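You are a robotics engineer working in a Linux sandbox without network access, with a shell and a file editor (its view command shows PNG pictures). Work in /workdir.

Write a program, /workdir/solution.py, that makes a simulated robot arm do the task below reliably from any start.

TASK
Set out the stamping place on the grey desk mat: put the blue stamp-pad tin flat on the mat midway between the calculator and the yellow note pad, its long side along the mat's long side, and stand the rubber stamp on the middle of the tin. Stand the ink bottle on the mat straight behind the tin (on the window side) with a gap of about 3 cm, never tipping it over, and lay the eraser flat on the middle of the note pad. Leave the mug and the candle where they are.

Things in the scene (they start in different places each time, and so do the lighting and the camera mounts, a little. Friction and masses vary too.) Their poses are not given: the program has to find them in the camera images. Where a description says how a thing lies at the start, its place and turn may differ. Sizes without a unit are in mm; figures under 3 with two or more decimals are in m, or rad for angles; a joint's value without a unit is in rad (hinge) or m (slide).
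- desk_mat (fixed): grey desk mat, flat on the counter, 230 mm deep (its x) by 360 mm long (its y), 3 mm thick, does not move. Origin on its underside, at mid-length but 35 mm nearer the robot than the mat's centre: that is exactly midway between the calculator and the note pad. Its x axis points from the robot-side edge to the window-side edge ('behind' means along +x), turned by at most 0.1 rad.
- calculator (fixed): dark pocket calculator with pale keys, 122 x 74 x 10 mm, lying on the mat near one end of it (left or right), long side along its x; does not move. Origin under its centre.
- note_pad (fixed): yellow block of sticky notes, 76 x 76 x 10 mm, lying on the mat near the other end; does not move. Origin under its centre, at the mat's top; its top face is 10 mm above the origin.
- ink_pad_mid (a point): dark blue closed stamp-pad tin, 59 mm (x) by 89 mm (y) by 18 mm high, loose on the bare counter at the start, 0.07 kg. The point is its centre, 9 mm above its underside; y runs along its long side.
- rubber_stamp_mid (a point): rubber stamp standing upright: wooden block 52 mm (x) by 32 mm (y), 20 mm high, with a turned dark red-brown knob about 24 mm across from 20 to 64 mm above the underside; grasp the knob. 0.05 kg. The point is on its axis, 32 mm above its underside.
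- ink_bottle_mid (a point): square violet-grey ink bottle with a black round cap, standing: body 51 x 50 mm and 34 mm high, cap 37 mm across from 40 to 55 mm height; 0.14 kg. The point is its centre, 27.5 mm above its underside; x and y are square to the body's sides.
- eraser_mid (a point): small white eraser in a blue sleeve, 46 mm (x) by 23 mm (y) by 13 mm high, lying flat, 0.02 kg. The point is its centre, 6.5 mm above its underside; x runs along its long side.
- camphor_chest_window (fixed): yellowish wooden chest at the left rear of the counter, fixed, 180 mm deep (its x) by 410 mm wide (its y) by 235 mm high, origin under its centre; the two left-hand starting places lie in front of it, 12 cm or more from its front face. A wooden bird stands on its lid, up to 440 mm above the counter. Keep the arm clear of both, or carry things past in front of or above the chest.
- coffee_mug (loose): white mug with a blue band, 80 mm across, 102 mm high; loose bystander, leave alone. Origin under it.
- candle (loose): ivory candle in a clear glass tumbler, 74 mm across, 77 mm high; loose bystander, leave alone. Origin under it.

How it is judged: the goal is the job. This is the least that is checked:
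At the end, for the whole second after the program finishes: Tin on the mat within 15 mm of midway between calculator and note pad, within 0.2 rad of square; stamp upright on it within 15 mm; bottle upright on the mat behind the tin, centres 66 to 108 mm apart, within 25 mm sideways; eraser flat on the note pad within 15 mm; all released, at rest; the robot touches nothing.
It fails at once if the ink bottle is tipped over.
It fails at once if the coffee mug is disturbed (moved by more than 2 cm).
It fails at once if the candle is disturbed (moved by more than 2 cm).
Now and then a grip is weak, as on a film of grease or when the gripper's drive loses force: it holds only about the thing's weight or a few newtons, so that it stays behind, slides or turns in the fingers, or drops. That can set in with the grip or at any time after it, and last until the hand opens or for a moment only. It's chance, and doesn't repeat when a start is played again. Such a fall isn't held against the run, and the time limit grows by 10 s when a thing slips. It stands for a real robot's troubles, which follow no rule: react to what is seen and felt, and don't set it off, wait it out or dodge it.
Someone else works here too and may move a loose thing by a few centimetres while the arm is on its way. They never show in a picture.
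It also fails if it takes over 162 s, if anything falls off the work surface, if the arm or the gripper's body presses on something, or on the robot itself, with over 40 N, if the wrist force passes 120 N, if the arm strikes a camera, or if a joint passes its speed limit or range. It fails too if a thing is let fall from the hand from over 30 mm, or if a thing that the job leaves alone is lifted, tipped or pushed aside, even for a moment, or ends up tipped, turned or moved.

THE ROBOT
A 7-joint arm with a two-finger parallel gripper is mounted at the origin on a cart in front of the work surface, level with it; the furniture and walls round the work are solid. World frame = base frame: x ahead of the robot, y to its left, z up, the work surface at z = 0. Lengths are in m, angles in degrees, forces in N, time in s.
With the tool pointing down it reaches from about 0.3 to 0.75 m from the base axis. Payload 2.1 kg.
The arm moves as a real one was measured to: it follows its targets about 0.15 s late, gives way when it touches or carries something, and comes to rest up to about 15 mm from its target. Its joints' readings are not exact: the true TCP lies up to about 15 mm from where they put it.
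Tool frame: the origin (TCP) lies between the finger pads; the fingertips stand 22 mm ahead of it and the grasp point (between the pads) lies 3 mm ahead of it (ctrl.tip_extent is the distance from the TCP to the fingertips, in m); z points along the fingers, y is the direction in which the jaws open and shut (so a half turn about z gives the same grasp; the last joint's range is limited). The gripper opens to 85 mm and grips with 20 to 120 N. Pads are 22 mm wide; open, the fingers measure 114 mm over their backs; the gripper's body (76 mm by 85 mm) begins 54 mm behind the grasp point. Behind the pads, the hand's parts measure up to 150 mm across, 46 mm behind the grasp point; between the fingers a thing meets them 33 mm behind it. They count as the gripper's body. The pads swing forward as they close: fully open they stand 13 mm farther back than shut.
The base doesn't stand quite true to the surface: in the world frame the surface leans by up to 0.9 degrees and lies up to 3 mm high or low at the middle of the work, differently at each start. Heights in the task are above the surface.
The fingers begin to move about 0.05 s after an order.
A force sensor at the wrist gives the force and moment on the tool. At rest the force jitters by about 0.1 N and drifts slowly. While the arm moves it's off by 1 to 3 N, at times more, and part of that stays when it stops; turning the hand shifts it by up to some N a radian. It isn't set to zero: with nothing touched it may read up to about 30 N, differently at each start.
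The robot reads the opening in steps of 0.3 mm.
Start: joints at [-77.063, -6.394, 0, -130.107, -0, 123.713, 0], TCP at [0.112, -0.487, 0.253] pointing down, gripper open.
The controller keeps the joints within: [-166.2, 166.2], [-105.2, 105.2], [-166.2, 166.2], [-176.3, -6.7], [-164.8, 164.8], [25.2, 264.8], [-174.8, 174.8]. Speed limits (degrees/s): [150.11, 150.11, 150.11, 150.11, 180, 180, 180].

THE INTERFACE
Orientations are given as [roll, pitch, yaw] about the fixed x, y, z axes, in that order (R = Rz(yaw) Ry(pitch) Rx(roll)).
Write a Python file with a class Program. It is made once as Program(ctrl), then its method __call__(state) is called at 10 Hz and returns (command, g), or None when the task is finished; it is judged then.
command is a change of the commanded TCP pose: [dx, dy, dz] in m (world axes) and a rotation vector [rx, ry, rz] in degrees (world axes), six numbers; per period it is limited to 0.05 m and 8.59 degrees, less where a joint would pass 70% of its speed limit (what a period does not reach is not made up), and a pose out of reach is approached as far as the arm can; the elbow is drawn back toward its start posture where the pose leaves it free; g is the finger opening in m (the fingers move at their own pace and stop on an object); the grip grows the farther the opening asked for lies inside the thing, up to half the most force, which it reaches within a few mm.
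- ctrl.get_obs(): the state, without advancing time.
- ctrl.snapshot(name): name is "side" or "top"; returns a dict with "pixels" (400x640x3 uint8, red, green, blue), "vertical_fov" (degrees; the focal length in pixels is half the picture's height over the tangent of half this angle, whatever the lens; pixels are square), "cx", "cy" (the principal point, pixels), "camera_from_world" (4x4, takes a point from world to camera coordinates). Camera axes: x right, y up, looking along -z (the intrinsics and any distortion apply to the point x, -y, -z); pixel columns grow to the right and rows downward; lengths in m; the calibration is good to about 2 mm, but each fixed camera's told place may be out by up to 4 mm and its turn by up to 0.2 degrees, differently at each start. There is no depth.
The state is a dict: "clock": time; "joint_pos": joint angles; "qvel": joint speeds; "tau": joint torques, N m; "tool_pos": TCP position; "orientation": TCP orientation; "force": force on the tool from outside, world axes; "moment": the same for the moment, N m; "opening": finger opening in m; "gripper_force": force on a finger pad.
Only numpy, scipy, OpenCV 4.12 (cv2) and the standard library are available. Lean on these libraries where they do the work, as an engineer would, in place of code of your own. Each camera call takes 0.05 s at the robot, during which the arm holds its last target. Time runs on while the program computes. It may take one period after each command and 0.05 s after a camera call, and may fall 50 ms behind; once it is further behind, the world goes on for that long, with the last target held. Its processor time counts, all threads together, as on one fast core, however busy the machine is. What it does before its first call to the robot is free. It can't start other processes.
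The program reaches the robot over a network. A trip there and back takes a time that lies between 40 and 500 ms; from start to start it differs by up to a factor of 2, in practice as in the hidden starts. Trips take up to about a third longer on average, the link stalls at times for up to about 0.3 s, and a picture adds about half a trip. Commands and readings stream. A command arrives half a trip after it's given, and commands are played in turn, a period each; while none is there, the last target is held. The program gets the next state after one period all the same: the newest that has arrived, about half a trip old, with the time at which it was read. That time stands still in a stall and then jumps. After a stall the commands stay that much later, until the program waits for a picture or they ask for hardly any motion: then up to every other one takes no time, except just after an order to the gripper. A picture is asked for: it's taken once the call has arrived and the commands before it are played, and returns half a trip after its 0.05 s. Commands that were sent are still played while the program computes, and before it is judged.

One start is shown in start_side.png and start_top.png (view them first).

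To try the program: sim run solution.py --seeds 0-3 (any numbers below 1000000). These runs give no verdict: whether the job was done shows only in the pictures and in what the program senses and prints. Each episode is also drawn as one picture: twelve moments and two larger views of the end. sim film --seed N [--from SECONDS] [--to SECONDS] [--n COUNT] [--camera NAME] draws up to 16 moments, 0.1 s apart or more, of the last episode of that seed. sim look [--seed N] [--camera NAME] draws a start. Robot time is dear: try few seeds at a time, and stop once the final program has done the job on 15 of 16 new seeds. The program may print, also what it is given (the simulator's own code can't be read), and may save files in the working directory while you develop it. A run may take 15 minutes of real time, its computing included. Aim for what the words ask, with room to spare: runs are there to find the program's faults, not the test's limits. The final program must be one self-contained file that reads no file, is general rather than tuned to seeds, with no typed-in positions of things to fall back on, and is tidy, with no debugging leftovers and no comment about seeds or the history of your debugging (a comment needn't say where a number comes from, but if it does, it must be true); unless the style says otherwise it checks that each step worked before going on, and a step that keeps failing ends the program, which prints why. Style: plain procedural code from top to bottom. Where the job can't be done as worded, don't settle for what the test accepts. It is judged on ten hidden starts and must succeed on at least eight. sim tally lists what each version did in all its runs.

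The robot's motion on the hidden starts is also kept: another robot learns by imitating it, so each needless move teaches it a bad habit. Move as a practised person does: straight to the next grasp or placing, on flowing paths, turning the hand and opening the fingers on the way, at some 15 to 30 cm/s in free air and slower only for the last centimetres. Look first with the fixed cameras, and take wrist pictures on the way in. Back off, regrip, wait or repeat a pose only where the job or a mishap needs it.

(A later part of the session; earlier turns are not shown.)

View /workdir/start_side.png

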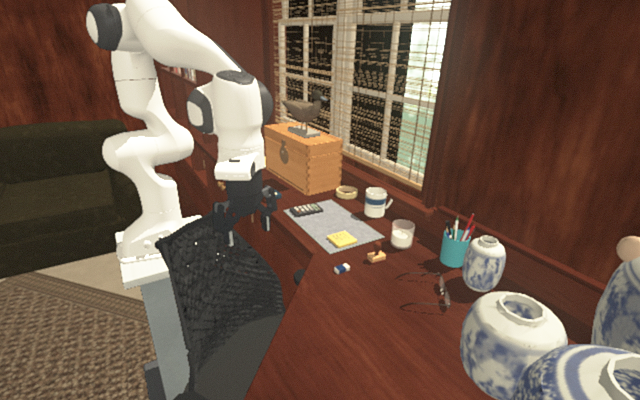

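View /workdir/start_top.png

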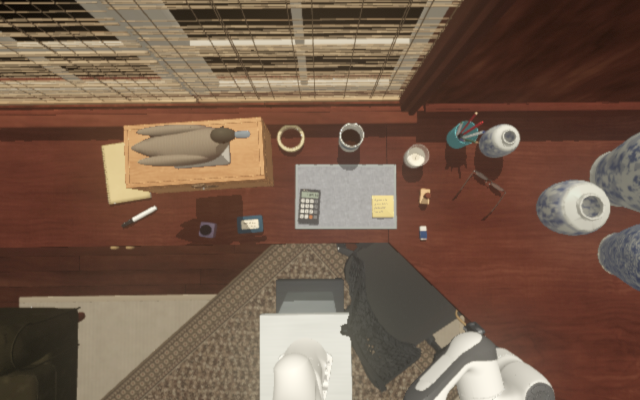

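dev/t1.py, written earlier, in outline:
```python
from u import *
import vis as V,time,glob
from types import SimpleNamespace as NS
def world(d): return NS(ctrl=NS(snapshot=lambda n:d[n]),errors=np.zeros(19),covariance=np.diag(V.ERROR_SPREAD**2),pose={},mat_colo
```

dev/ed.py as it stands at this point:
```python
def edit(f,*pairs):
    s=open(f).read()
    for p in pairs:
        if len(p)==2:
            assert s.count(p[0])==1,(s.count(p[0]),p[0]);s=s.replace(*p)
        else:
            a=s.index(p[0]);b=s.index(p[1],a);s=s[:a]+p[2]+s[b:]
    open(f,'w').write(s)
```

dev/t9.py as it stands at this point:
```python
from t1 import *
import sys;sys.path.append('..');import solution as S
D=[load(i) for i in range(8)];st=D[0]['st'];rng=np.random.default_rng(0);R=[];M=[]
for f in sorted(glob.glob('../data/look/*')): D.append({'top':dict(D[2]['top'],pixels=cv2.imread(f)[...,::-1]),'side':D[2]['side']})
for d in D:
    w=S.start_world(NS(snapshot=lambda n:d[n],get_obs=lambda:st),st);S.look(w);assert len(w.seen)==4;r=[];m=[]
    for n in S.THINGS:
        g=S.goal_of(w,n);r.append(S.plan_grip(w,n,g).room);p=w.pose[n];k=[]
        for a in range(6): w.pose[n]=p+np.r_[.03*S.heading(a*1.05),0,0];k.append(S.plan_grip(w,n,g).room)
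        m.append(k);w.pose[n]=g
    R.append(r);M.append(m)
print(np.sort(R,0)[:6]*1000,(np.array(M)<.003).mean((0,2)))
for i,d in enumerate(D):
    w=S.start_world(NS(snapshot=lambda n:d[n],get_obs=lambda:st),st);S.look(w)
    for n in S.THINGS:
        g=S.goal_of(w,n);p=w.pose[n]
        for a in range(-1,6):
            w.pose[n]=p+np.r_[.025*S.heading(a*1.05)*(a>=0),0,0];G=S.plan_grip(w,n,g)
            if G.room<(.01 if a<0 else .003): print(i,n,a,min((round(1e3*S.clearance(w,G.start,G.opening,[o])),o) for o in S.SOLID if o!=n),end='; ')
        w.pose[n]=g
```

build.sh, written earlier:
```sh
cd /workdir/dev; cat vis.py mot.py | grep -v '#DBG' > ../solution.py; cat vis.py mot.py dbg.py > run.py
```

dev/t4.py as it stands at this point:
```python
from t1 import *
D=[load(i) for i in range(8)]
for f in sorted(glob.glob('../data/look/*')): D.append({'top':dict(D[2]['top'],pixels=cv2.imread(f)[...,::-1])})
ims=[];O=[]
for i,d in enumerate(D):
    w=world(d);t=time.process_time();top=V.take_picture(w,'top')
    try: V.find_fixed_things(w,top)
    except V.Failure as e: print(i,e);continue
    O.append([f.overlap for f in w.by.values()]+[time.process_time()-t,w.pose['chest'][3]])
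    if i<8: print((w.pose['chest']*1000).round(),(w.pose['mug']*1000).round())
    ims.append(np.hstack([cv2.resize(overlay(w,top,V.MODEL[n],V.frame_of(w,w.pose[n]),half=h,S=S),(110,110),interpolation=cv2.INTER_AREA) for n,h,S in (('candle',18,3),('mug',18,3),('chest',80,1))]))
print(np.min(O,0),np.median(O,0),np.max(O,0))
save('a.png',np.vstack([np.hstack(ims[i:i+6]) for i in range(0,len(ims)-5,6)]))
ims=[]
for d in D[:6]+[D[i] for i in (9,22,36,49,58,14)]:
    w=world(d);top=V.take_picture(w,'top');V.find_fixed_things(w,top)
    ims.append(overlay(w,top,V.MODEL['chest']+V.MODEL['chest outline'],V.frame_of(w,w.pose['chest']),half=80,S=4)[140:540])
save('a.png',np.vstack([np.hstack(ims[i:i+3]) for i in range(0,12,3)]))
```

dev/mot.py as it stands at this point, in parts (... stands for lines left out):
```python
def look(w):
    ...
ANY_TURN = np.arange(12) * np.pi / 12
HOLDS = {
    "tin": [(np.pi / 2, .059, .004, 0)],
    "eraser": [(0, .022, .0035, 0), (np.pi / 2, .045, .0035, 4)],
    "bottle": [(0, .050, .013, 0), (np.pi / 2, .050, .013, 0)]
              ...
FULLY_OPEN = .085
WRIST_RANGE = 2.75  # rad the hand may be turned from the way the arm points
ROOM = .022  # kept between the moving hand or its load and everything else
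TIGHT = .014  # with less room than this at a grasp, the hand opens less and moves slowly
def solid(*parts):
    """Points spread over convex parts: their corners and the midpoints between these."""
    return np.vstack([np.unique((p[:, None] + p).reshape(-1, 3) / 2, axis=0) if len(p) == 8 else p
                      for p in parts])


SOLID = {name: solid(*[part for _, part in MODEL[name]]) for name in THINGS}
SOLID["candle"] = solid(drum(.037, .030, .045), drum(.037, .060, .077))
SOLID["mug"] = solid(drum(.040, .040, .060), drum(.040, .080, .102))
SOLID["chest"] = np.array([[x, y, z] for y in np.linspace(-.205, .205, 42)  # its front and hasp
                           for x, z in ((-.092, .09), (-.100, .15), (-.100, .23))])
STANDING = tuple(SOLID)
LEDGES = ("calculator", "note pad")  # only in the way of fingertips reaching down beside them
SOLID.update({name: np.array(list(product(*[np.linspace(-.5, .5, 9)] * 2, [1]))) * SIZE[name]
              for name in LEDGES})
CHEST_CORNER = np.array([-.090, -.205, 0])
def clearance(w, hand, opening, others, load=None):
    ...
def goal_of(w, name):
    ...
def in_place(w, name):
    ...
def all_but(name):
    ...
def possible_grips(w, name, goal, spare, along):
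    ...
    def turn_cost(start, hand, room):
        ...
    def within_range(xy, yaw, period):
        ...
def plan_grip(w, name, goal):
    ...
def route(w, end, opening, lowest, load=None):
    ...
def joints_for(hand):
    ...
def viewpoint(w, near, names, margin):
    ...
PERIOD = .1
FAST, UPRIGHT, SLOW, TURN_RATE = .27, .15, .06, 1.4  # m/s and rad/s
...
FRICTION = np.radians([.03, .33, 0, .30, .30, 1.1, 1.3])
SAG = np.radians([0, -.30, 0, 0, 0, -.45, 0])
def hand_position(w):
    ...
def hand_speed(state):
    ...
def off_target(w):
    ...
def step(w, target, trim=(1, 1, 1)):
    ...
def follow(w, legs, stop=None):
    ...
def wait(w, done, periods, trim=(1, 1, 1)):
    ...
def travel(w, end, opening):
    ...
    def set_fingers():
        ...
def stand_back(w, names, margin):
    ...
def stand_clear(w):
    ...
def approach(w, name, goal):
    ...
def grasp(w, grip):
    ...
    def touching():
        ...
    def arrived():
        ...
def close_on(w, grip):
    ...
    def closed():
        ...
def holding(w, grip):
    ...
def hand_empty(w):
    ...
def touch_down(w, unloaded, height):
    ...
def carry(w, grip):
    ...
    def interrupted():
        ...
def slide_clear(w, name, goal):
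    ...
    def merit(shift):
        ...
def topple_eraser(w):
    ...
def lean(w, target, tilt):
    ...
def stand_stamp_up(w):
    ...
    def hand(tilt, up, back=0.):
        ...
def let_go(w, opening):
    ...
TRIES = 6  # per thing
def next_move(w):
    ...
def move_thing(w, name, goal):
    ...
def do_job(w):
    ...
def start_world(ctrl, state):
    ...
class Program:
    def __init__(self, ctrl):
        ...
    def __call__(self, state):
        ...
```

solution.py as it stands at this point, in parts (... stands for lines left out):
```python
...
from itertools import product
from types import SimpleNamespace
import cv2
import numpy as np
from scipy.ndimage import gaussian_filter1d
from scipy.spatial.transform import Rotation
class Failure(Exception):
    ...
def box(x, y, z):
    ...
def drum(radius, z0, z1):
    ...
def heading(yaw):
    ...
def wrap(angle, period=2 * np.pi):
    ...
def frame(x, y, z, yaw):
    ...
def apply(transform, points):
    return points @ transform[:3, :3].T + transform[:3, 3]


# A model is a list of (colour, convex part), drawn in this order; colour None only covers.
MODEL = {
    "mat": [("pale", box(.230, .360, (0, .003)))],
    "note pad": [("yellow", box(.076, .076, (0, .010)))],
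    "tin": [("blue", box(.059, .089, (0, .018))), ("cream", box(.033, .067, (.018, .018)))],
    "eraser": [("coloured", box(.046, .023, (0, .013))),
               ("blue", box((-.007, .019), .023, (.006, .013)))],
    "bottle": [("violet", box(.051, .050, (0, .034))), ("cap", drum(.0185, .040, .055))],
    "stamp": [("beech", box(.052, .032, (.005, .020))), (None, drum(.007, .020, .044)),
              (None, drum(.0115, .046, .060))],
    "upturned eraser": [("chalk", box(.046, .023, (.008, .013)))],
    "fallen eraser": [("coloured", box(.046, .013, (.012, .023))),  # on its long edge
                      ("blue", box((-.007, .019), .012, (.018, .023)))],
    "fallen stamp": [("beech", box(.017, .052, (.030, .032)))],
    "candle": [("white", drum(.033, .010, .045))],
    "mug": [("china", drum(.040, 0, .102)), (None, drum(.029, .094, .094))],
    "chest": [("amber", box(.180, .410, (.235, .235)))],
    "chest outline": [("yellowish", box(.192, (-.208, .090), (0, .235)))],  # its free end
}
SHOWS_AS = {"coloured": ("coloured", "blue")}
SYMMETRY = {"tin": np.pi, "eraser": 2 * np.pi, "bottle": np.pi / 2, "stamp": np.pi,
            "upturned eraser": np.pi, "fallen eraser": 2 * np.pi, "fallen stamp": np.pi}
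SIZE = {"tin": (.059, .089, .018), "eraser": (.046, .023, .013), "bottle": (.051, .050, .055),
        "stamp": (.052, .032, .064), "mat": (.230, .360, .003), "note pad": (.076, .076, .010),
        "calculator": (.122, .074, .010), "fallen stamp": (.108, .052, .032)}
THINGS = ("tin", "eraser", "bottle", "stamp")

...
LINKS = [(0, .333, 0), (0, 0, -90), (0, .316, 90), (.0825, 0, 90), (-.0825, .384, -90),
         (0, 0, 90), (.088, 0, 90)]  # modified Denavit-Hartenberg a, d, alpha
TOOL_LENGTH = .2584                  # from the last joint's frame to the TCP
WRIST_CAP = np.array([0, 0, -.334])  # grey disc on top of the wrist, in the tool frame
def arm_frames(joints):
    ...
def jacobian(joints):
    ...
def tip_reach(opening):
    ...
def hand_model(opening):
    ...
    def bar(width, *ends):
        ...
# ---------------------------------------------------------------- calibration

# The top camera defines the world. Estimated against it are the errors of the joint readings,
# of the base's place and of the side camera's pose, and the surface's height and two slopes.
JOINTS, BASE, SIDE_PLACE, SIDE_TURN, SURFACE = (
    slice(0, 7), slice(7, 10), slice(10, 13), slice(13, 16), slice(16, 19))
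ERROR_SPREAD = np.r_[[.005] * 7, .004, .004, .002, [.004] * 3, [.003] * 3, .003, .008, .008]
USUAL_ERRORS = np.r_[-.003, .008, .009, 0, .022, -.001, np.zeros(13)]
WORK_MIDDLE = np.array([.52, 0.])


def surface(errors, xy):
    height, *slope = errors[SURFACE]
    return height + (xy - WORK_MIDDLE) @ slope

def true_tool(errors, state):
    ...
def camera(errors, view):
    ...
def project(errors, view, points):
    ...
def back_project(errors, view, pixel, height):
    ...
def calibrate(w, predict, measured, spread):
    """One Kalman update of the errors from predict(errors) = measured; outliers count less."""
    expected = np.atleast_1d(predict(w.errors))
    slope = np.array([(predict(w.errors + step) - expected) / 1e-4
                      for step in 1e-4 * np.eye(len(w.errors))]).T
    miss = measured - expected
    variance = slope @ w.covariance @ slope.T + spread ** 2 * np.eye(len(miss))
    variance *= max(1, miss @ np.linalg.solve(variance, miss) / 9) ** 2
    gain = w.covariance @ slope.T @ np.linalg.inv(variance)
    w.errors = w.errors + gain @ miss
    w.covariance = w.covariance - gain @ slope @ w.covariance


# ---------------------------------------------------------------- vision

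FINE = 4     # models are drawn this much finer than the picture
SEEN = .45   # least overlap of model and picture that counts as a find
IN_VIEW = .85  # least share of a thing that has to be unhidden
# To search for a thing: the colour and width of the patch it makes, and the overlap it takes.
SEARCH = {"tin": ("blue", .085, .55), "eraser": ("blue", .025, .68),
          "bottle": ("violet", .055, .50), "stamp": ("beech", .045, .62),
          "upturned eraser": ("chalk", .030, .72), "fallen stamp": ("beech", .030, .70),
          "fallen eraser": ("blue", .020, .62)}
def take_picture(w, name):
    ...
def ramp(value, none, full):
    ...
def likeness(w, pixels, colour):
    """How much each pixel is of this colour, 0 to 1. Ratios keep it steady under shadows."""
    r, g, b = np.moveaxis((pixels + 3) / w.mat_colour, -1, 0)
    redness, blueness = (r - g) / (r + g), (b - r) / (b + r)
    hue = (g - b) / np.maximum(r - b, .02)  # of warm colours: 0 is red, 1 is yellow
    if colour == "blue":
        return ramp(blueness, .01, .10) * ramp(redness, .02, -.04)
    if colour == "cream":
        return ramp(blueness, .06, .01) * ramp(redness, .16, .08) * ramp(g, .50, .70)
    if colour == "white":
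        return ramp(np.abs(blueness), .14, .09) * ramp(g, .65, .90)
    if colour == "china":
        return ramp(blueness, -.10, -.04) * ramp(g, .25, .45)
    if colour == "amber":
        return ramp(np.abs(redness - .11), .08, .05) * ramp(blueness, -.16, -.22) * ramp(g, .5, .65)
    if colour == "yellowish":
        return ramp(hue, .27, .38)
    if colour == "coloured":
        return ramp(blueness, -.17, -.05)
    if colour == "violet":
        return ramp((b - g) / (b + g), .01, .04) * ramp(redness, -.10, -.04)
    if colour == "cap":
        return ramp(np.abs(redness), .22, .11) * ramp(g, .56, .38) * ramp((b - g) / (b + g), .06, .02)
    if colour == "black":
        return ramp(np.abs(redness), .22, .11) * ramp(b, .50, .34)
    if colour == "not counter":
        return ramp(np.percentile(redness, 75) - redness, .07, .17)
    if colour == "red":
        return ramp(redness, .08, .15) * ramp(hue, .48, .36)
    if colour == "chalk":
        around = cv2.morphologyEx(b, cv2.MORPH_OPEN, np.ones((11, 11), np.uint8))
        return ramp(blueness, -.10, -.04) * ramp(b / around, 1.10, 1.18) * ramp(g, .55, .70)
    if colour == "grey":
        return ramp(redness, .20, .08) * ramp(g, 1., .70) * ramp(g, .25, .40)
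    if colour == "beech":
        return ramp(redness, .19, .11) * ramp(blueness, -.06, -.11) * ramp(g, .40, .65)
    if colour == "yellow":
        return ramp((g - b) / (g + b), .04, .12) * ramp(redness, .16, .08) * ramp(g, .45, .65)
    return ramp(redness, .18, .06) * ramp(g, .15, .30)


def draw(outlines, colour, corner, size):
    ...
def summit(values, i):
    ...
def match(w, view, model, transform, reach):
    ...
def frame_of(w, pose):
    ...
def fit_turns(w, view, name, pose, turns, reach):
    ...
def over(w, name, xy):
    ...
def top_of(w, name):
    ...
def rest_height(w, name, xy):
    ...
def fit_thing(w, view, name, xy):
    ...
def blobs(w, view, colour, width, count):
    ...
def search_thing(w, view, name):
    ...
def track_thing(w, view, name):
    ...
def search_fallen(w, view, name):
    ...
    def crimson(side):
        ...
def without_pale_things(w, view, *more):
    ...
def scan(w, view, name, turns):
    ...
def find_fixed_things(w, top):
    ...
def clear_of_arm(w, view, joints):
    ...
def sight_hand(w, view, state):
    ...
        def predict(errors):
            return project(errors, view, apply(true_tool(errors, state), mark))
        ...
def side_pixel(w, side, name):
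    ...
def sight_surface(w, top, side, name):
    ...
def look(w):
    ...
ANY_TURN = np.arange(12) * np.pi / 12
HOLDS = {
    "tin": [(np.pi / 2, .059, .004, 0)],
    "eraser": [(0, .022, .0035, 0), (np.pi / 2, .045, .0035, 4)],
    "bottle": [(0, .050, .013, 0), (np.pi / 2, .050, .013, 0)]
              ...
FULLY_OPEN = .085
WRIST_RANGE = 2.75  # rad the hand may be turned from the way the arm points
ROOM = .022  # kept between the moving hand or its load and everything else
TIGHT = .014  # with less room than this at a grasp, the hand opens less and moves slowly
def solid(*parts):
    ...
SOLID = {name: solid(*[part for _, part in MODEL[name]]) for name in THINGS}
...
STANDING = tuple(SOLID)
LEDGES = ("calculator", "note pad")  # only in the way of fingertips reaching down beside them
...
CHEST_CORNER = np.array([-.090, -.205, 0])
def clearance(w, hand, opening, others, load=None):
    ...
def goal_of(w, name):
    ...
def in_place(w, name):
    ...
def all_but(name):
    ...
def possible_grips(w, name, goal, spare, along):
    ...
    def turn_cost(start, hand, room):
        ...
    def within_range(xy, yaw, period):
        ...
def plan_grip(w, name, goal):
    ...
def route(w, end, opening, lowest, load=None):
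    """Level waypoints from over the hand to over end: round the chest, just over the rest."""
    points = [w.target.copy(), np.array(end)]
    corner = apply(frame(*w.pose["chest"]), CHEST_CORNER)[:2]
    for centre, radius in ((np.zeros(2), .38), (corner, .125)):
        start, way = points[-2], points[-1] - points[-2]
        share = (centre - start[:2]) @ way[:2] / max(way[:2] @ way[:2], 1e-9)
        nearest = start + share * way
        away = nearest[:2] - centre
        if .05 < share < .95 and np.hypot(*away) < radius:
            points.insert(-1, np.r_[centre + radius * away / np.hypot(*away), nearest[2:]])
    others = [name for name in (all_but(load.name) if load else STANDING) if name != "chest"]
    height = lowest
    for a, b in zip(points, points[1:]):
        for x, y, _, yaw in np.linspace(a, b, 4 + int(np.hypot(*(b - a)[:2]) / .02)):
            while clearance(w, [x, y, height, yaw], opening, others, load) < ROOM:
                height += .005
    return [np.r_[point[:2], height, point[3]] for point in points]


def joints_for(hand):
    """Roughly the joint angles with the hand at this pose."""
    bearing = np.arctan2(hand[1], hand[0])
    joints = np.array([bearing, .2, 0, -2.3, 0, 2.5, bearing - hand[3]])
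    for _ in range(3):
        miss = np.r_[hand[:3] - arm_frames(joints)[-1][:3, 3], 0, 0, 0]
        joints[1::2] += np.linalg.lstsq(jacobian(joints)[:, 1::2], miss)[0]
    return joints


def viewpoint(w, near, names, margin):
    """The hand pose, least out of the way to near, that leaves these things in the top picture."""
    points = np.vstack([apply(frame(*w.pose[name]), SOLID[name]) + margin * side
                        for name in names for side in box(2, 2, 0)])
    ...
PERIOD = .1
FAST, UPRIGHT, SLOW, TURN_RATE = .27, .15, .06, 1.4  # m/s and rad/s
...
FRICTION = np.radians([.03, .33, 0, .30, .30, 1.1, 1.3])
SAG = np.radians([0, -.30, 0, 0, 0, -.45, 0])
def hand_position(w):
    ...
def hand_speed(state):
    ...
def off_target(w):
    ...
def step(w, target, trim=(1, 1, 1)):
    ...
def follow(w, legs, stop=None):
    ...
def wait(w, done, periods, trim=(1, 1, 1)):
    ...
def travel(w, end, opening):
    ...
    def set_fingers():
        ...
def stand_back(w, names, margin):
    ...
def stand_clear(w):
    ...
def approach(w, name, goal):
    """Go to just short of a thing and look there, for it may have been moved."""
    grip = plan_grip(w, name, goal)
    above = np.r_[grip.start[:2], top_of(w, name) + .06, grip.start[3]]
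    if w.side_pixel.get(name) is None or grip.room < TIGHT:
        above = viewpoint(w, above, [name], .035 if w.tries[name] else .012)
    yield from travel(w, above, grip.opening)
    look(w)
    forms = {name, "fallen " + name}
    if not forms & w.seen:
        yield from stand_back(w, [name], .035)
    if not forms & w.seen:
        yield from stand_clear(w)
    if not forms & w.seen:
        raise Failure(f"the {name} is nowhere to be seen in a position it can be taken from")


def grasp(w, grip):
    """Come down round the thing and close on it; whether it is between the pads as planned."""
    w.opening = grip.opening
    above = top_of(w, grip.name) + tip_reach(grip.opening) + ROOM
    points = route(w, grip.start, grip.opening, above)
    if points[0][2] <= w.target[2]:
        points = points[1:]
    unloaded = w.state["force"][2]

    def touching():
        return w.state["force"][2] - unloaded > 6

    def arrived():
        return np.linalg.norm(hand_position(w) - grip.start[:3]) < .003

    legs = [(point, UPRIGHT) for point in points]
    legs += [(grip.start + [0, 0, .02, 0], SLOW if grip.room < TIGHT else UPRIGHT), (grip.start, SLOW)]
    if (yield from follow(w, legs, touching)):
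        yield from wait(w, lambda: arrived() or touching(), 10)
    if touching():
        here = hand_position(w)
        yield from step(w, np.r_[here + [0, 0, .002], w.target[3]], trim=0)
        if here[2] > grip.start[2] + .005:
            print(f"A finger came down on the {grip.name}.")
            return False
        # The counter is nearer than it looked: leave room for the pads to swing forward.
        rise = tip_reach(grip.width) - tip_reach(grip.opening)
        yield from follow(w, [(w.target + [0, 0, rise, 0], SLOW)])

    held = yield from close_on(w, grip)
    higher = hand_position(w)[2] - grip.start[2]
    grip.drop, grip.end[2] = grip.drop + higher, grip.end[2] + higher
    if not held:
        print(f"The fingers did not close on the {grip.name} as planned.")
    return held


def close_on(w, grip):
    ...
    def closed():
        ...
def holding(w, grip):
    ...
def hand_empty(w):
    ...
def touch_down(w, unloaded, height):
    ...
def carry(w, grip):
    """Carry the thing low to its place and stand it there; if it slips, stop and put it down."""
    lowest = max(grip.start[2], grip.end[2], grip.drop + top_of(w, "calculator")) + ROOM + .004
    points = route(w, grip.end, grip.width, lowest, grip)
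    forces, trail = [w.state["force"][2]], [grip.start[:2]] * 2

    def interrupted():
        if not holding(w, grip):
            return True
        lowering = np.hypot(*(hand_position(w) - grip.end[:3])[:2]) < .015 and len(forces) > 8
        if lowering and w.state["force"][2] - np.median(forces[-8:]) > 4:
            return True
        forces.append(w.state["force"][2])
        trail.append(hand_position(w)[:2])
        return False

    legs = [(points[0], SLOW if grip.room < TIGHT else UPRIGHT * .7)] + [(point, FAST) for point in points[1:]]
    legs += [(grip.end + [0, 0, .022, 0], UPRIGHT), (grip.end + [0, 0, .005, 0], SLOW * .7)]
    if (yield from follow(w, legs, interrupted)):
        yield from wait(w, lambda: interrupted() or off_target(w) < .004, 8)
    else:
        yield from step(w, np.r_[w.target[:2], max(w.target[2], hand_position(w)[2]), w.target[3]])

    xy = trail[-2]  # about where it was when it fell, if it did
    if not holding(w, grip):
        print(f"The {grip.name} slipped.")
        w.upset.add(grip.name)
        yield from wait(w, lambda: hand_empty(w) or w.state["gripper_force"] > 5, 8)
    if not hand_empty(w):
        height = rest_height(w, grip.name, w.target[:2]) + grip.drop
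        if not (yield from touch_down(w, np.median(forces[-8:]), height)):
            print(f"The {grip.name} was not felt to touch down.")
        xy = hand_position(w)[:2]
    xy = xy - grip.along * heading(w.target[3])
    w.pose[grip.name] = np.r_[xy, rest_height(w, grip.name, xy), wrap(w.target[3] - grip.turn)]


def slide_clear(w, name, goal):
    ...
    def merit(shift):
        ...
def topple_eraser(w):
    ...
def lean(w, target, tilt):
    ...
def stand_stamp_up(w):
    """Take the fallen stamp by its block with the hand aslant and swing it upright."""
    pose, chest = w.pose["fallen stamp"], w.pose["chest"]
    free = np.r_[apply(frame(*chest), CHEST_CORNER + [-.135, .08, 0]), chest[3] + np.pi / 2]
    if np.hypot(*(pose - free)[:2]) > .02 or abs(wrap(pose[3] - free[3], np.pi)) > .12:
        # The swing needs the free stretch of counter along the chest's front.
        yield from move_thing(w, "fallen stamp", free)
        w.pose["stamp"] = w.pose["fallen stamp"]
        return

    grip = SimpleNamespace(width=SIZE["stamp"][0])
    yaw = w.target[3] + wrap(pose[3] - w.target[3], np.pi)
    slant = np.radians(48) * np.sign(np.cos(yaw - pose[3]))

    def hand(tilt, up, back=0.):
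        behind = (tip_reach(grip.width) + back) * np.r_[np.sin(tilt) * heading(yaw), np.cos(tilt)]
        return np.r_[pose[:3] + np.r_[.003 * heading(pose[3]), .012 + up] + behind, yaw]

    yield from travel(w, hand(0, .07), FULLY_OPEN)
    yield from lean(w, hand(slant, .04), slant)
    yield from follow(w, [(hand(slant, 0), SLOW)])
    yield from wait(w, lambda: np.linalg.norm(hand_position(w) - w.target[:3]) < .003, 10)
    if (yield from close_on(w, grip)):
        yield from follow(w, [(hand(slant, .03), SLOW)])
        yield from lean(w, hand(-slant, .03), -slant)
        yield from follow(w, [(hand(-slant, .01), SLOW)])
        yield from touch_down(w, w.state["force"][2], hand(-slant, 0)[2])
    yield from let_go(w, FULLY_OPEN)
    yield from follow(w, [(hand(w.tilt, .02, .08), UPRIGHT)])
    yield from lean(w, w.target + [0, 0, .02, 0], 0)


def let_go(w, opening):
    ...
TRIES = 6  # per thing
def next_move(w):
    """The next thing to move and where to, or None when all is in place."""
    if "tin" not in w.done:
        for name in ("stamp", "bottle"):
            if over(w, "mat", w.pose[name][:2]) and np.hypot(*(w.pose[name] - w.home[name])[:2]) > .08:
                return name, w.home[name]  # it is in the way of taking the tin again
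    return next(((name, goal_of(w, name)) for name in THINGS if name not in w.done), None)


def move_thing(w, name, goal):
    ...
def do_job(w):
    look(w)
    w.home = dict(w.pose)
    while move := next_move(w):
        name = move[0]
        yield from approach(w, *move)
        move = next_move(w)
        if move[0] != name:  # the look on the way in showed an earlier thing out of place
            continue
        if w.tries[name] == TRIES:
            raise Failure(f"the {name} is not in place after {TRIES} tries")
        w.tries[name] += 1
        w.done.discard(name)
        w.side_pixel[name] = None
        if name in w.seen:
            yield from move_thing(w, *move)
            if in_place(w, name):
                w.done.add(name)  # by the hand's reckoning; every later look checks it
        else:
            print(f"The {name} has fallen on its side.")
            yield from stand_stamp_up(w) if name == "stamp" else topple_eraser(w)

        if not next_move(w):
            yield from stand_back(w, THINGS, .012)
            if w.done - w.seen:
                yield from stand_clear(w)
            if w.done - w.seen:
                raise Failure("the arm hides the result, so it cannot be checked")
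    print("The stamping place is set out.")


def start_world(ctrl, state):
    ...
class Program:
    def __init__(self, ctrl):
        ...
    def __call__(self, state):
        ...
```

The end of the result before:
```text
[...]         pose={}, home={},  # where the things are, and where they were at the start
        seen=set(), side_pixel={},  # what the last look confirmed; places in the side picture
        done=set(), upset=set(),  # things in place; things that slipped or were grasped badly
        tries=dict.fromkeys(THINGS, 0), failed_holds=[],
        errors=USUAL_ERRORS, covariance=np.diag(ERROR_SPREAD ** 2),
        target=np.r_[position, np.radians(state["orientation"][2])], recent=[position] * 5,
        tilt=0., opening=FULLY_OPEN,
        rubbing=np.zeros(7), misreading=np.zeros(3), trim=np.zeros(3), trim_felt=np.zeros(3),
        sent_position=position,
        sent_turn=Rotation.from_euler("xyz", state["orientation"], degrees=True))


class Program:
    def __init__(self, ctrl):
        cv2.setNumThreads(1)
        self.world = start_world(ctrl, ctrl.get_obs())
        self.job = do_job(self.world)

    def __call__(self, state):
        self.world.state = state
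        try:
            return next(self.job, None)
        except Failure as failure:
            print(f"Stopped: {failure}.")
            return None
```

```bash
cd /workdir/dev; cat > t14.py <<'E'
from t1 import *
import sys;sys.path.append('..');import solution as S
D=[load(i) for i in range(8)];st=D[0]['st'];R=[]
for f in sorted(glob.glob('../data/look/*')): D.append({'top':dict(D[2]['top'],pixels=cv2.imread(f)[...,::-1]),'side':D[2]['side']})
for i,d in enumerate(D):
  for dx in (0,.02):
    w=S.start_world(NS(snapshot=lambda n:d[n],get_obs=lambda:st),st);S.look(w)
    def chk(tag,P,o):
        H=np.vstack([np.linspace(a,b,30) for a,b in zip(P,P[1:])]);c=[S.clearance(w,h,o,['chest']) for h in H]
        R.append((round(min(c)*1e3),round(min(c[0],c[-1])*1e3),round(P[0][2]*1e3),i,dx,n,tag,len(P)));w.target=P[-1]
    for n in S.THINGS:
        w.pose[n]=w.pose[n]+[dx,0,0,0];g=S.goal_of(w,n);G=S.plan_grip(w,n,g)
        if G.room>.003:
          a=np.r_[G.start[:2],S.top_of(w,n)+.06,G.start[3]]
          if G.room<S.TIGHT or n=='tin': chk('view',S.route(w,S.viewpoint(w,a,[n],.012),.085,a[2]),G.opening)
          chk('go',S.route(w,a,G.opening,a[2]),G.opening);w.target=G.start
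          chk('carry',S.route(w,G.end,G.width,max(G.end[2],G.drop+.013)+.026,G),G.width)
        w.pose[n]=g;w.target=G.end
for r in sorted(R)[:10]: print(r)
print(sorted(r[2] for r in R)[-5:],np.bincount([r[-1] for r in R]))
w.pose['fallen eraser']=w.pose['eraser'];print(len(list(S.topple_eraser(w))))
E
python3 t14.py; python3 - <<'E'
from ed import edit
edit('mot.py',('''    others = [name for name in (all_but''','''def joints_for''','''    others = [name for name in (all_but(load.name) if load else STANDING) if name != "chest"]

    def along():
        return np.vstack([np.linspace(a, b, 4 + int(np.hypot(*(b - a)[:2]) / .02))
                          for a, b in zip(points, points[1:])])

    # Where turning would bring the hand close to the chest's front, swing out from it meanwhile.
    room = [clearance(w, [x, y, lowest, yaw], opening, ["chest"]) for x, y, _, yaw in along()]
    if min(room) < min(room[0], room[-1], ROOM) - .003:
        points = [points[0], *[point - [.035, 0, 0, 0] for point in points[:-1]], points[-1]]
        if points[-1][1] > corner[1] - .05:
            points.insert(-1, points[-1] - [.035, 0, 0, 0])
        if points[0][1] < corner[1] - .05:
            del points[1]

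    height = lowest
    for x, y, _, yaw in along():
        while clearance(w, [x, y, height, yaw], opening, others, load) < ROOM:
            height += .005
    return [np.r_[point[:2], height, point[3]] for point in points]


'''),
('''    def touching():
        return''','''    def touching():
        nonlocal unloaded
        if hand_position(w)[2] > above:
            unloaded = w.state["force"][2]
        return'''),
('''    legs = [(point, UPRIGHT) for point in points]
''','''    if (yield from follow(w, legs, touching''','''    legs = [(point, UPRIGHT) for point in points]
    legs += [(grip.start + [0, 0, .02, 0], SLOW if grip.room < TIGHT else UPRIGHT),
             (grip.start, SLOW)]
'''),
('UPRIGHT * .7)] + [(point, FAST) for point in points[1:]]','UPRIGHT * .7)]\n    legs += [(point, FAST) for point in points[1:]]'),
('''            if over(w, "mat", w.pose[name][:2]) and np.hypot(*(w.pose[name] - w.home[name])[:2]) > .08:''','''            xy = w.pose[name][:2]
            if over(w, "mat", xy) and np.hypot(*(xy - w.home[name][:2])) > .08:'''),
('    yaw = w.target[3] + wrap(pose[3] - w.target[3], np.pi)\n','    side = np.copysign(np.pi / 2, w.target[3])\n    yaw = side + wrap(pose[3] - side, np.pi)\n'),
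('A finger came down on the {grip.name}.','A finger met something on the way down to the {grip.name}.'),
('Go to just short of a thing and look there, for it may have been moved.','Go over a thing, or beside it if only the top camera can see it; look whether it moved.'))
edit('vis.py',('USUAL_ERRORS = np.r_[-.003, .008, .009, 0, .022, -.001, np.zeros(13)]','USUAL_ERRORS = np.r_[-.003, .008, .009, 0, .022, -.001, np.zeros(13)]  # this arm\'s, on average'),
('''    if colour == "blue":''','''    violetness = (b - g) / (b + g)
    if colour == "blue":'''),('ramp((b - g) / (b + g), .01','ramp(violetness, .01'),('ramp((b - g) / (b + g), .06','ramp(violetness, .06'),('ramp((g - b) / (g + b), .04','ramp(-violetness, .04'),
('    return ramp(redness, .18, .06) * ramp(g, .15, .30)','    if colour == "pale":\n        return ramp(redness, .18, .06) * ramp(g, .15, .30)\n    raise ValueError(colour)'),
('np.atleast_1d(predict(w.errors))','predict(w.errors)'),('(w.errors + step)','(w.errors + nudge)'),('for step in 1e-4','for nudge in 1e-4'),
('FINE = 4     #','FINE = 4       #'),('SEEN = .45   #','SEEN = .45     #'),
('WORK_MIDDLE = np.array([.52, 0.])','WORK_MIDDLE = np.array([.52, 0.])  # the middle of the arm\'s reach'))
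E
sh build.sh; python3 t14.py; awk 'length>100' ../solution.py; grep -n -i "dbg\|seed\|pickle\|open(" ../solution.py; wc -l ../solution.py
```

```text
(-15, -15, 60, 55, 0.02, 'tin', 'carry', 3)
(3, 3, 78, 55, 0.02, 'tin', 'go', 2)
(4, 4, 78, 38, 0.02, 'tin', 'go', 2)
(4, 4, 78, 49, 0.02, 'tin', 'go', 2)
(4, 4, 115, 58, 0.02, 'bottle', 'go', 2)
(4, 4, 116, 58, 0.02, 'bottle', 'carry', 3)
(7, 7, 78, 9, 0, 'tin', 'go', 2)
(7, 7, 78, 46, 0.02, 'tin', 'go', 2)
(8, 8, 100, 42, 0.02, 'stamp', 'carry', 3)
(8, 8, 124, 42, 0.02, 'stamp', 'go', 2)
[124, 131, 145, 145, 145] [  0   0 738 483]
55
(-15, -15, 60, 55, 0.02, 'tin', 'carry', 3)
(3, 3, 78, 55, 0.02, 'tin', 'go', 2)
(4, 4, 78, 38, 0.02, 'tin', 'go', 2)
(4, 4, 78, 49, 0.02, 'tin', 'go', 2)
(4, 4, 115, 58, 0.02, 'bottle', 'go', 2)
(4, 4, 116, 58, 0.02, 'bottle', 'carry', 3)
(7, 7, 78, 9, 0, 'tin', 'go', 2)
(7, 7, 78, 46, 0.02, 'tin', 'go', 2)
(8, 8, 100, 42, 0.02, 'stamp', 'carry', 3)
(8, 8, 124, 42, 0.02, 'stamp', 'go', 2)
[124, 131, 145, 145, 145] [  0   0 738 478   5]
55
1143 ../solution.py
```

```bash
cd /workdir/dev; python3 - <<'E'
from ed import edit
edit('mot.py',('''
    def along():''','''    return [np.r_[point[:2], height''','''    height = lowest
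    for a, b in zip(points, points[1:]):
        for x, y, _, yaw in np.linspace(a, b, 4 + int(np.hypot(*(b - a)[:2]) / .02)):
            while clearance(w, [x, y, height, yaw], opening, others, load) < ROOM:
                height += .005
'''),
('((-.092, .09), (-.100, .15), (-.100, .23))','((-.092, .09), (-.1, .15), (-.1, .2), (-.1, .235))'))
E
sh build.sh; sed -i 's/^print(sorted(r\[2\]/print(sorted(r for r in R if r[0]<r[1]-2)[:6]);&/' t14.py; python3 t14.py; python3 t9.py | head -6
```

```text
(4, 4, 78, 38, 0.02, 'tin', 'go', 2)
(4, 4, 78, 49, 0.02, 'tin', 'go', 2)
(4, 4, 115, 58, 0.02, 'bottle', 'go', 2)
(4, 4, 116, 58, 0.02, 'bottle', 'carry', 3)
(7, 7, 78, 9, 0, 'tin', 'go', 2)
(7, 7, 78, 46, 0.02, 'tin', 'go', 2)
(8, 8, 100, 42, 0.02, 'stamp', 'carry', 3)
(8, 8, 124, 42, 0.02, 'stamp', 'go', 2)
(9, 9, 78, 63, 0.02, 'tin', 'go', 2)
(11, 11, 81, 3, 0.02, 'bottle', 'carry', 3)
[(11, 15, 76, 38, 0.02, 'bottle', 'carry', 3), (14, 24, 115, 58, 0, 'bottle', 'go', 3), (20, 27, 70, 27, 0.02, 'eraser', 'carry', 3), (20, 35, 93, 65, 0, 'eraser', 'go', 3), (21, 36, 65, 52, 0.02, 'eraser', 'carry', 3), (22, 38, 81, 57, 0, 'bottle', 'carry', 3)]
[124, 131, 145, 145, 145] [  0   0 733 483]
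55
[[ 6.92 13.35 15.24 10.57]
 [11.82 14.85 18.48 22.92]
 [11.86 17.49 19.82 25.22]
 [15.69 18.15 20.17 29.18]
 [15.94 18.35 20.43 30.36]
 [16.11 19.2  20.99 33.69]] [0.06 0.01 0.   0.  ]
```

```bash
cd /workdir/dev; python3 - <<'E'
from ed import edit
edit('mot.py',('''    print("The stamping place is set out.")''','''    worst = max(np.hypot(*(w.pose[name] - goal_of(w, name))[:2]) for name in THINGS)
    print(f"The stamping place is set out; all is within {1000 * worst:.0f} mm of its place.")'''))
E
sh build.sh; cd ..; sim run solution.py --seeds 1000-1007
```

```text
seed 1000: ran (47.07 s, 0.8 s of it while the program computed)
  peaks (forces smoothed over 0.04 s; joint_speed as a share of its limit): {'wrist_N': 14.7, 'joint_speed': 0.34}; upsets: ['ink_pad was moved 30 mm at 4.1 s']
  printed:
    The stamping place is set out; all is within 4 mm of its place.
seed 1001: ran (45.98 s, 0.68 s of it while the program computed)
  peaks (forces smoothed over 0.04 s; joint_speed as a share of its limit): {'wrist_N': 11.85, 'joint_speed': 0.29}; upsets: ['ink_pad was moved 31 mm at 3.0 s']
  printed:
    The stamping place is set out; all is within 4 mm of its place.
seed 1002: ran (43.27 s, 0.82 s of it while the program computed)
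  peaks (forces smoothed over 0.04 s; joint_speed as a share of its limit): {'wrist_N': 11.67, 'joint_speed': 0.5}
  printed:
    The stamping place is set out; all is within 4 mm of its place.
seed 1003: ran (44.13 s, 0.82 s of it while the program computed)
  peaks (forces smoothed over 0.04 s; joint_speed as a share of its limit): {'wrist_N': 15.0, 'joint_speed': 0.35}; upsets: ['ink_pad was moved 34 mm at 2.3 s']
  printed:
    The stamping place is set out; all is within 3 mm of its place.
seed 1004: ran (45.77 s, 0.72 s of it while the program computed)
  peaks (forces smoothed over 0.04 s; joint_speed as a share of its limit): {'wrist_N': 12.84, 'joint_speed': 0.5}; upsets: ['ink_pad was moved 32 mm at 4.9 s']
  printed:
    The stamping place is set out; all is within 3 mm of its place.
seed 1005: ran (47.23 s, 0.68 s of it while the program computed)
  peaks (forces smoothed over 0.04 s; joint_speed as a share of its limit): {'wrist_N': 9.75, 'joint_speed': 0.41}
  printed:
    The stamping place is set out; all is within 5 mm of its place.
seed 1006: ran (49.24 s, 0.65 s of it while the program computed)
  peaks (forces smoothed over 0.04 s; joint_speed as a share of its limit): {'wrist_N': 12.56, 'joint_speed': 0.35}; upsets: ['ink_pad was moved 27 mm at 3.0 s']
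  printed:
    The stamping place is set out; all is within 3 mm of its place.
seed 1007: ran (43.59 s, 0.72 s of it while the program computed)
  peaks (forces smoothed over 0.04 s; joint_speed as a share of its limit): {'wrist_N': 11.16, 'joint_speed': 0.28}; upsets: ['ink_pad was moved 19 mm at 4.1 s']
  printed:
    The stamping place is set out; all is within 4 mm of its place.
seed 1000 drawn, picture: /workdir/pics/film_51_1000.png
seed 1001 drawn, picture: /workdir/pics/film_51_1001.png
seed 1002 drawn, picture: /workdir/pics/film_51_1002.png
seed 1003 drawn, picture: /workdir/pics/film_51_1003.png
seed 1004 drawn, picture: /workdir/pics/film_51_1004.png
seed 1005 drawn, picture: /workdir/pics/film_51_1005.png
seed 1006 drawn, picture: /workdir/pics/film_51_1006.png
seed 1007 drawn, picture: /workdir/pics/film_51_1007.png
8 run
```

```bash
cd /workdir; sim run solution.py --seeds 1008-1015 | grep -v drawn; python3 -c "
import cv2,glob,numpy as np
ims=[]
for s in range(1000,1016):
    im=cv2.imread(glob.glob('pics/film_*_%d.png'%s)[0]);t=cv2.resize(np.hstack([im[810:950,245:435],im[860:1000,835:1025]]),None,fx=1.7,fy=1.7,interpolation=cv2.INTER_CUBIC);cv2.putText(t,str(s),(4,16),0,.5,(0,255,255));ims.append(t)
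ims+=[0*t]*2
cv2.imwrite('pics/a.png',np.vstack([np.hstack(ims[i:i+3]) for i in range(0,18,3)]))"; sim tally | tail -8
```

View /workdir/pics/a.png

```text
seed 1008: ran (43.52 s, 0.66 s of it while the program computed)
  peaks (forces smoothed over 0.04 s; joint_speed as a share of its limit): {'wrist_N': 12.62, 'joint_speed': 0.45}; upsets: ['ink_pad was moved 19 mm at 4.1 s']
  printed:
    The stamping place is set out; all is within 3 mm of its place.
seed 1009: ran (45.7 s, 0.76 s of it while the program computed)
  peaks (forces smoothed over 0.04 s; joint_speed as a share of its limit): {'wrist_N': 12.83, 'joint_speed': 0.35}; upsets: ['ink_pad was moved 32 mm at 3.0 s']
  printed:
    The stamping place is set out; all is within 3 mm of its place.
seed 1010: ran (44.08 s, 0.63 s of it while the program computed)
  peaks (forces smoothed over 0.04 s; joint_speed as a share of its limit): {'wrist_N': 10.35, 'joint_speed': 0.32}
  printed:
    The stamping place is set out; all is within 4 mm of its place.
seed 1011: ran (45.69 s, 0.67 s of it while the program computed)
  peaks (forces smoothed over 0.04 s; joint_speed as a share of its limit): {'wrist_N': 12.25, 'joint_speed': 0.33}; upsets: ['ink_pad was moved 32 mm at 2.5 s']
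  printed:
    The stamping place is set out; all is within 5 mm of its place.
seed 1012: ran (43.68 s, 0.72 s of it while the program computed)
  peaks (forces smoothed over 0.04 s; joint_speed as a share of its limit): {'wrist_N': 12.43, 'joint_speed': 0.31}
  printed:
    The stamping place is set out; all is within 3 mm of its place.
seed 1013: ran (50.88 s, 0.92 s of it while the program computed)
  peaks (forces smoothed over 0.04 s; joint_speed as a share of its limit): {'wrist_N': 11.42, 'joint_speed': 0.37}; upsets: ['ink_pad was moved 30 mm at 5.3 s']
  printed:
    There is no room for the hand round the tin: sliding it clear.
    The stamping place is set out; all is within 3 mm of its place.
seed 1014: ran (42.91 s, 0.57 s of it while the program computed)
  peaks (forces smoothed over 0.04 s; joint_speed as a share of its limit): {'wrist_N': 10.23, 'joint_speed': 0.49}
  printed:
    The stamping place is set out; all is within 3 mm of its place.
seed 1015: ran (46.16 s, 0.68 s of it while the program computed)
  peaks (forces smoothed over 0.04 s; joint_speed as a share of its limit): {'wrist_N': 12.63, 'joint_speed': 0.55}; upsets: ['ink_pad was moved 29 mm at 3.2 s']
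  printed:
    The stamping place is set out; all is within 5 mm of its place.
8 run
version 6, dev/force.py: 1 runs, on seeds 101; peak wrist force 12 N, highest fall 0 mm, largest shift of a thing to be left alone 0 mm
version 7, dev/run.py: 6 runs, on seeds 9-14; peak wrist force 14 N, highest fall 0 mm, largest shift of a thing to be left alone 0 mm
version 8, dev/force.py: 4 runs, on seeds 15-18; peak wrist force 19 N, highest fall 54 mm, largest shift of a thing to be left alone 0 mm
version 9, dev/force.py: 3 runs, on seeds 17-19; peak wrist force 16 N, highest fall 27 mm, largest shift of a thing to be left alone 0 mm
version 10, dev/force.py: 4 runs, on seeds 17,19-21; peak wrist force 14 N, highest fall 45 mm, largest shift of a thing to be left alone 0 mm
version 11, dev/force.py: 2 runs, on seeds 17-18; peak wrist force 12 N, highest fall 31 mm, largest shift of a thing to be left alone 0 mm
version 12, dev/force.py: 2 runs, on seeds 17-18; peak wrist force 12 N, highest fall 26 mm, largest shift of a thing to be left alone 0 mm
version 13, solution.py as it stands: 16 runs, on seeds 1000-1015; peak wrist force 15 N, highest fall 0 mm, largest shift of a thing to be left alone 0 mm
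```

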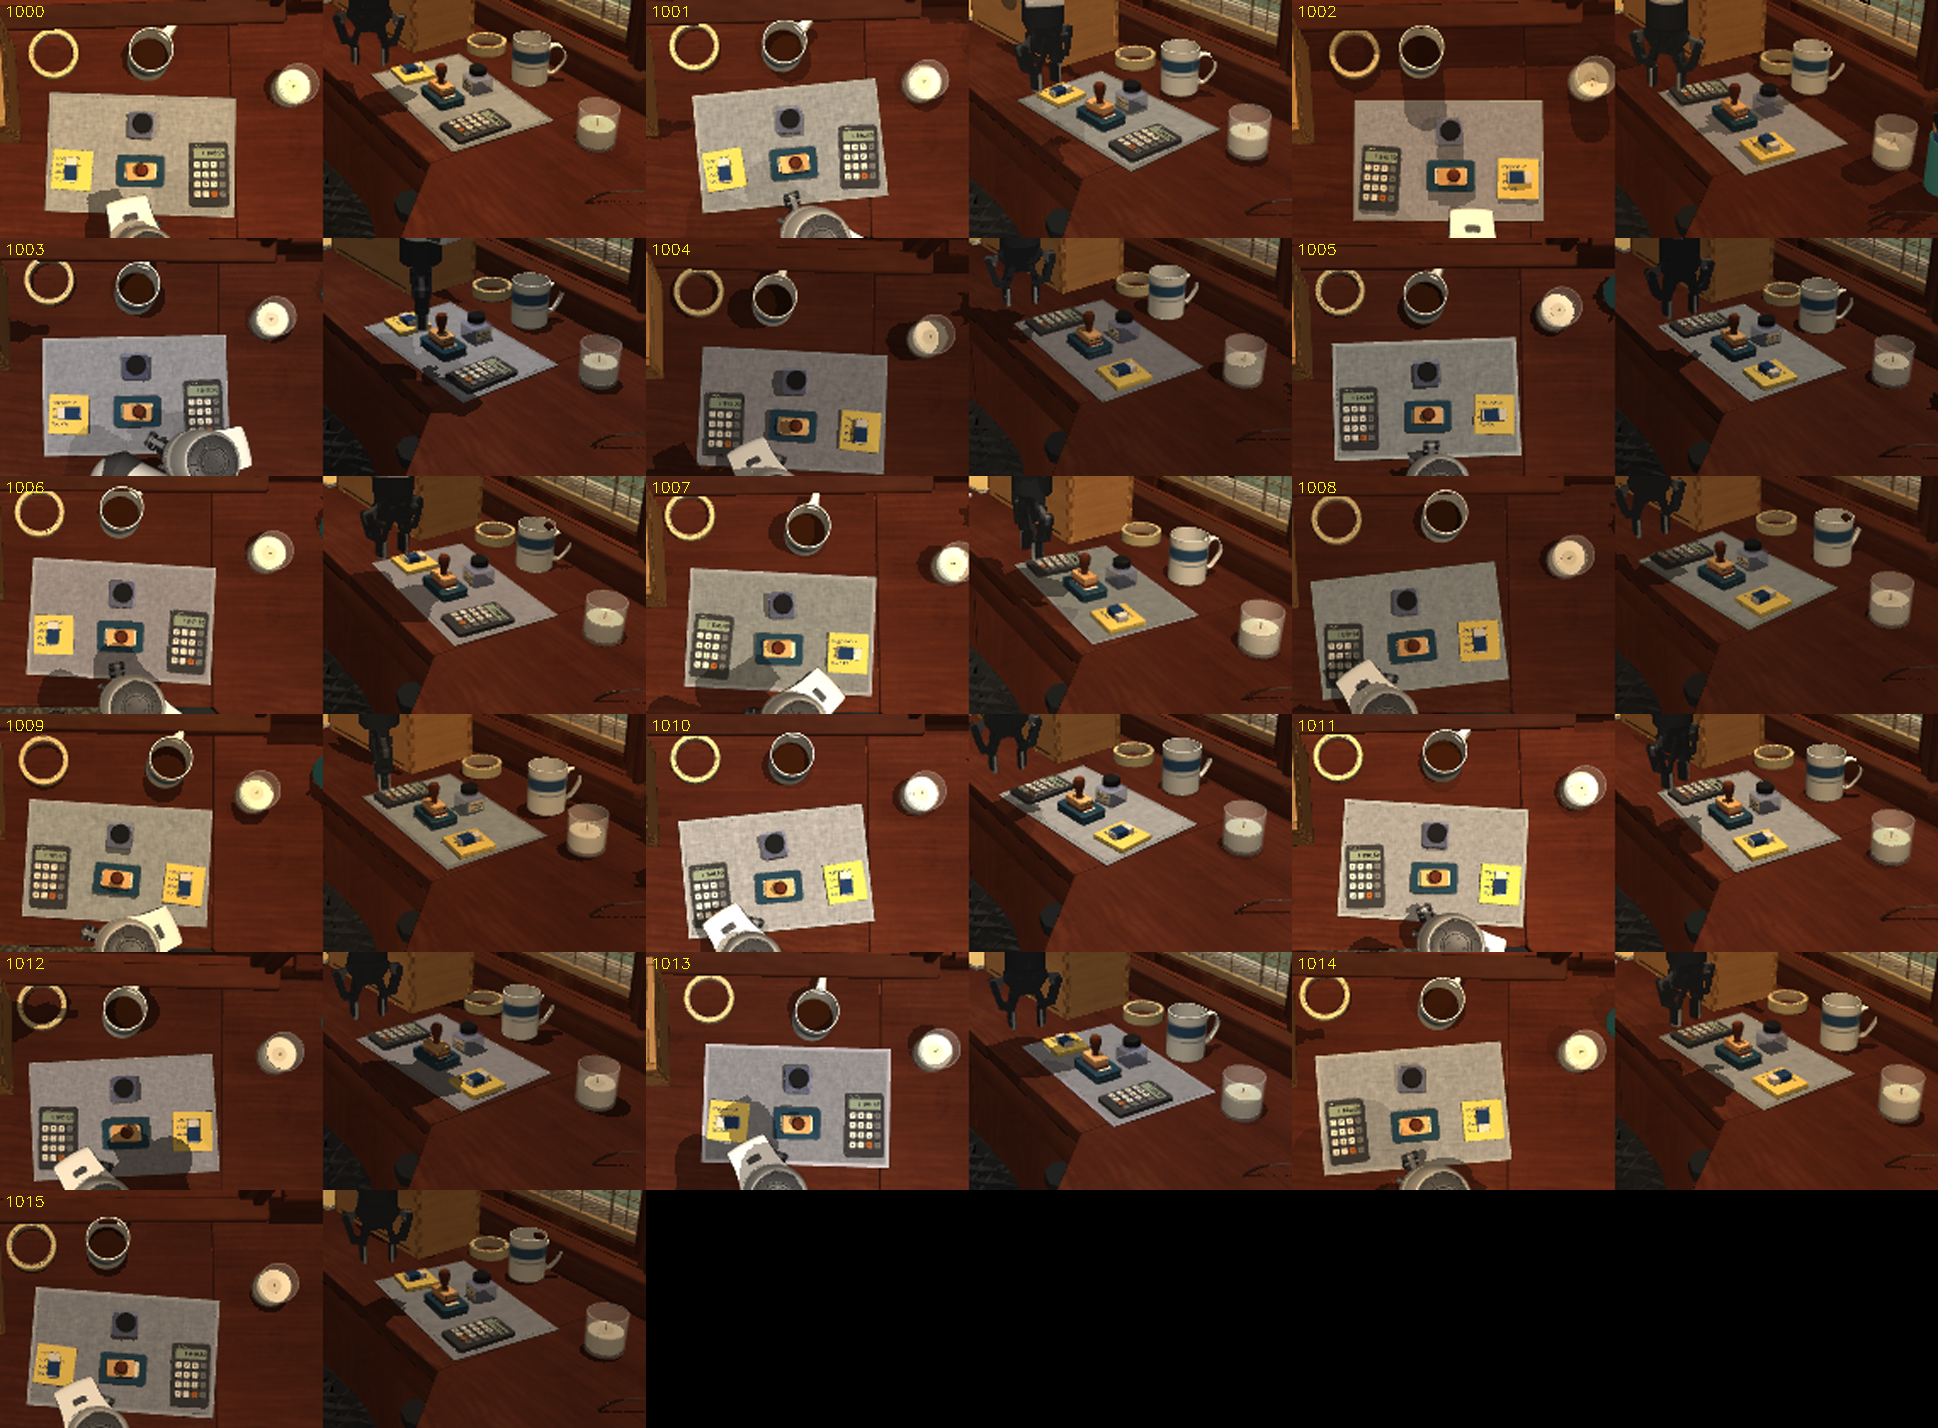

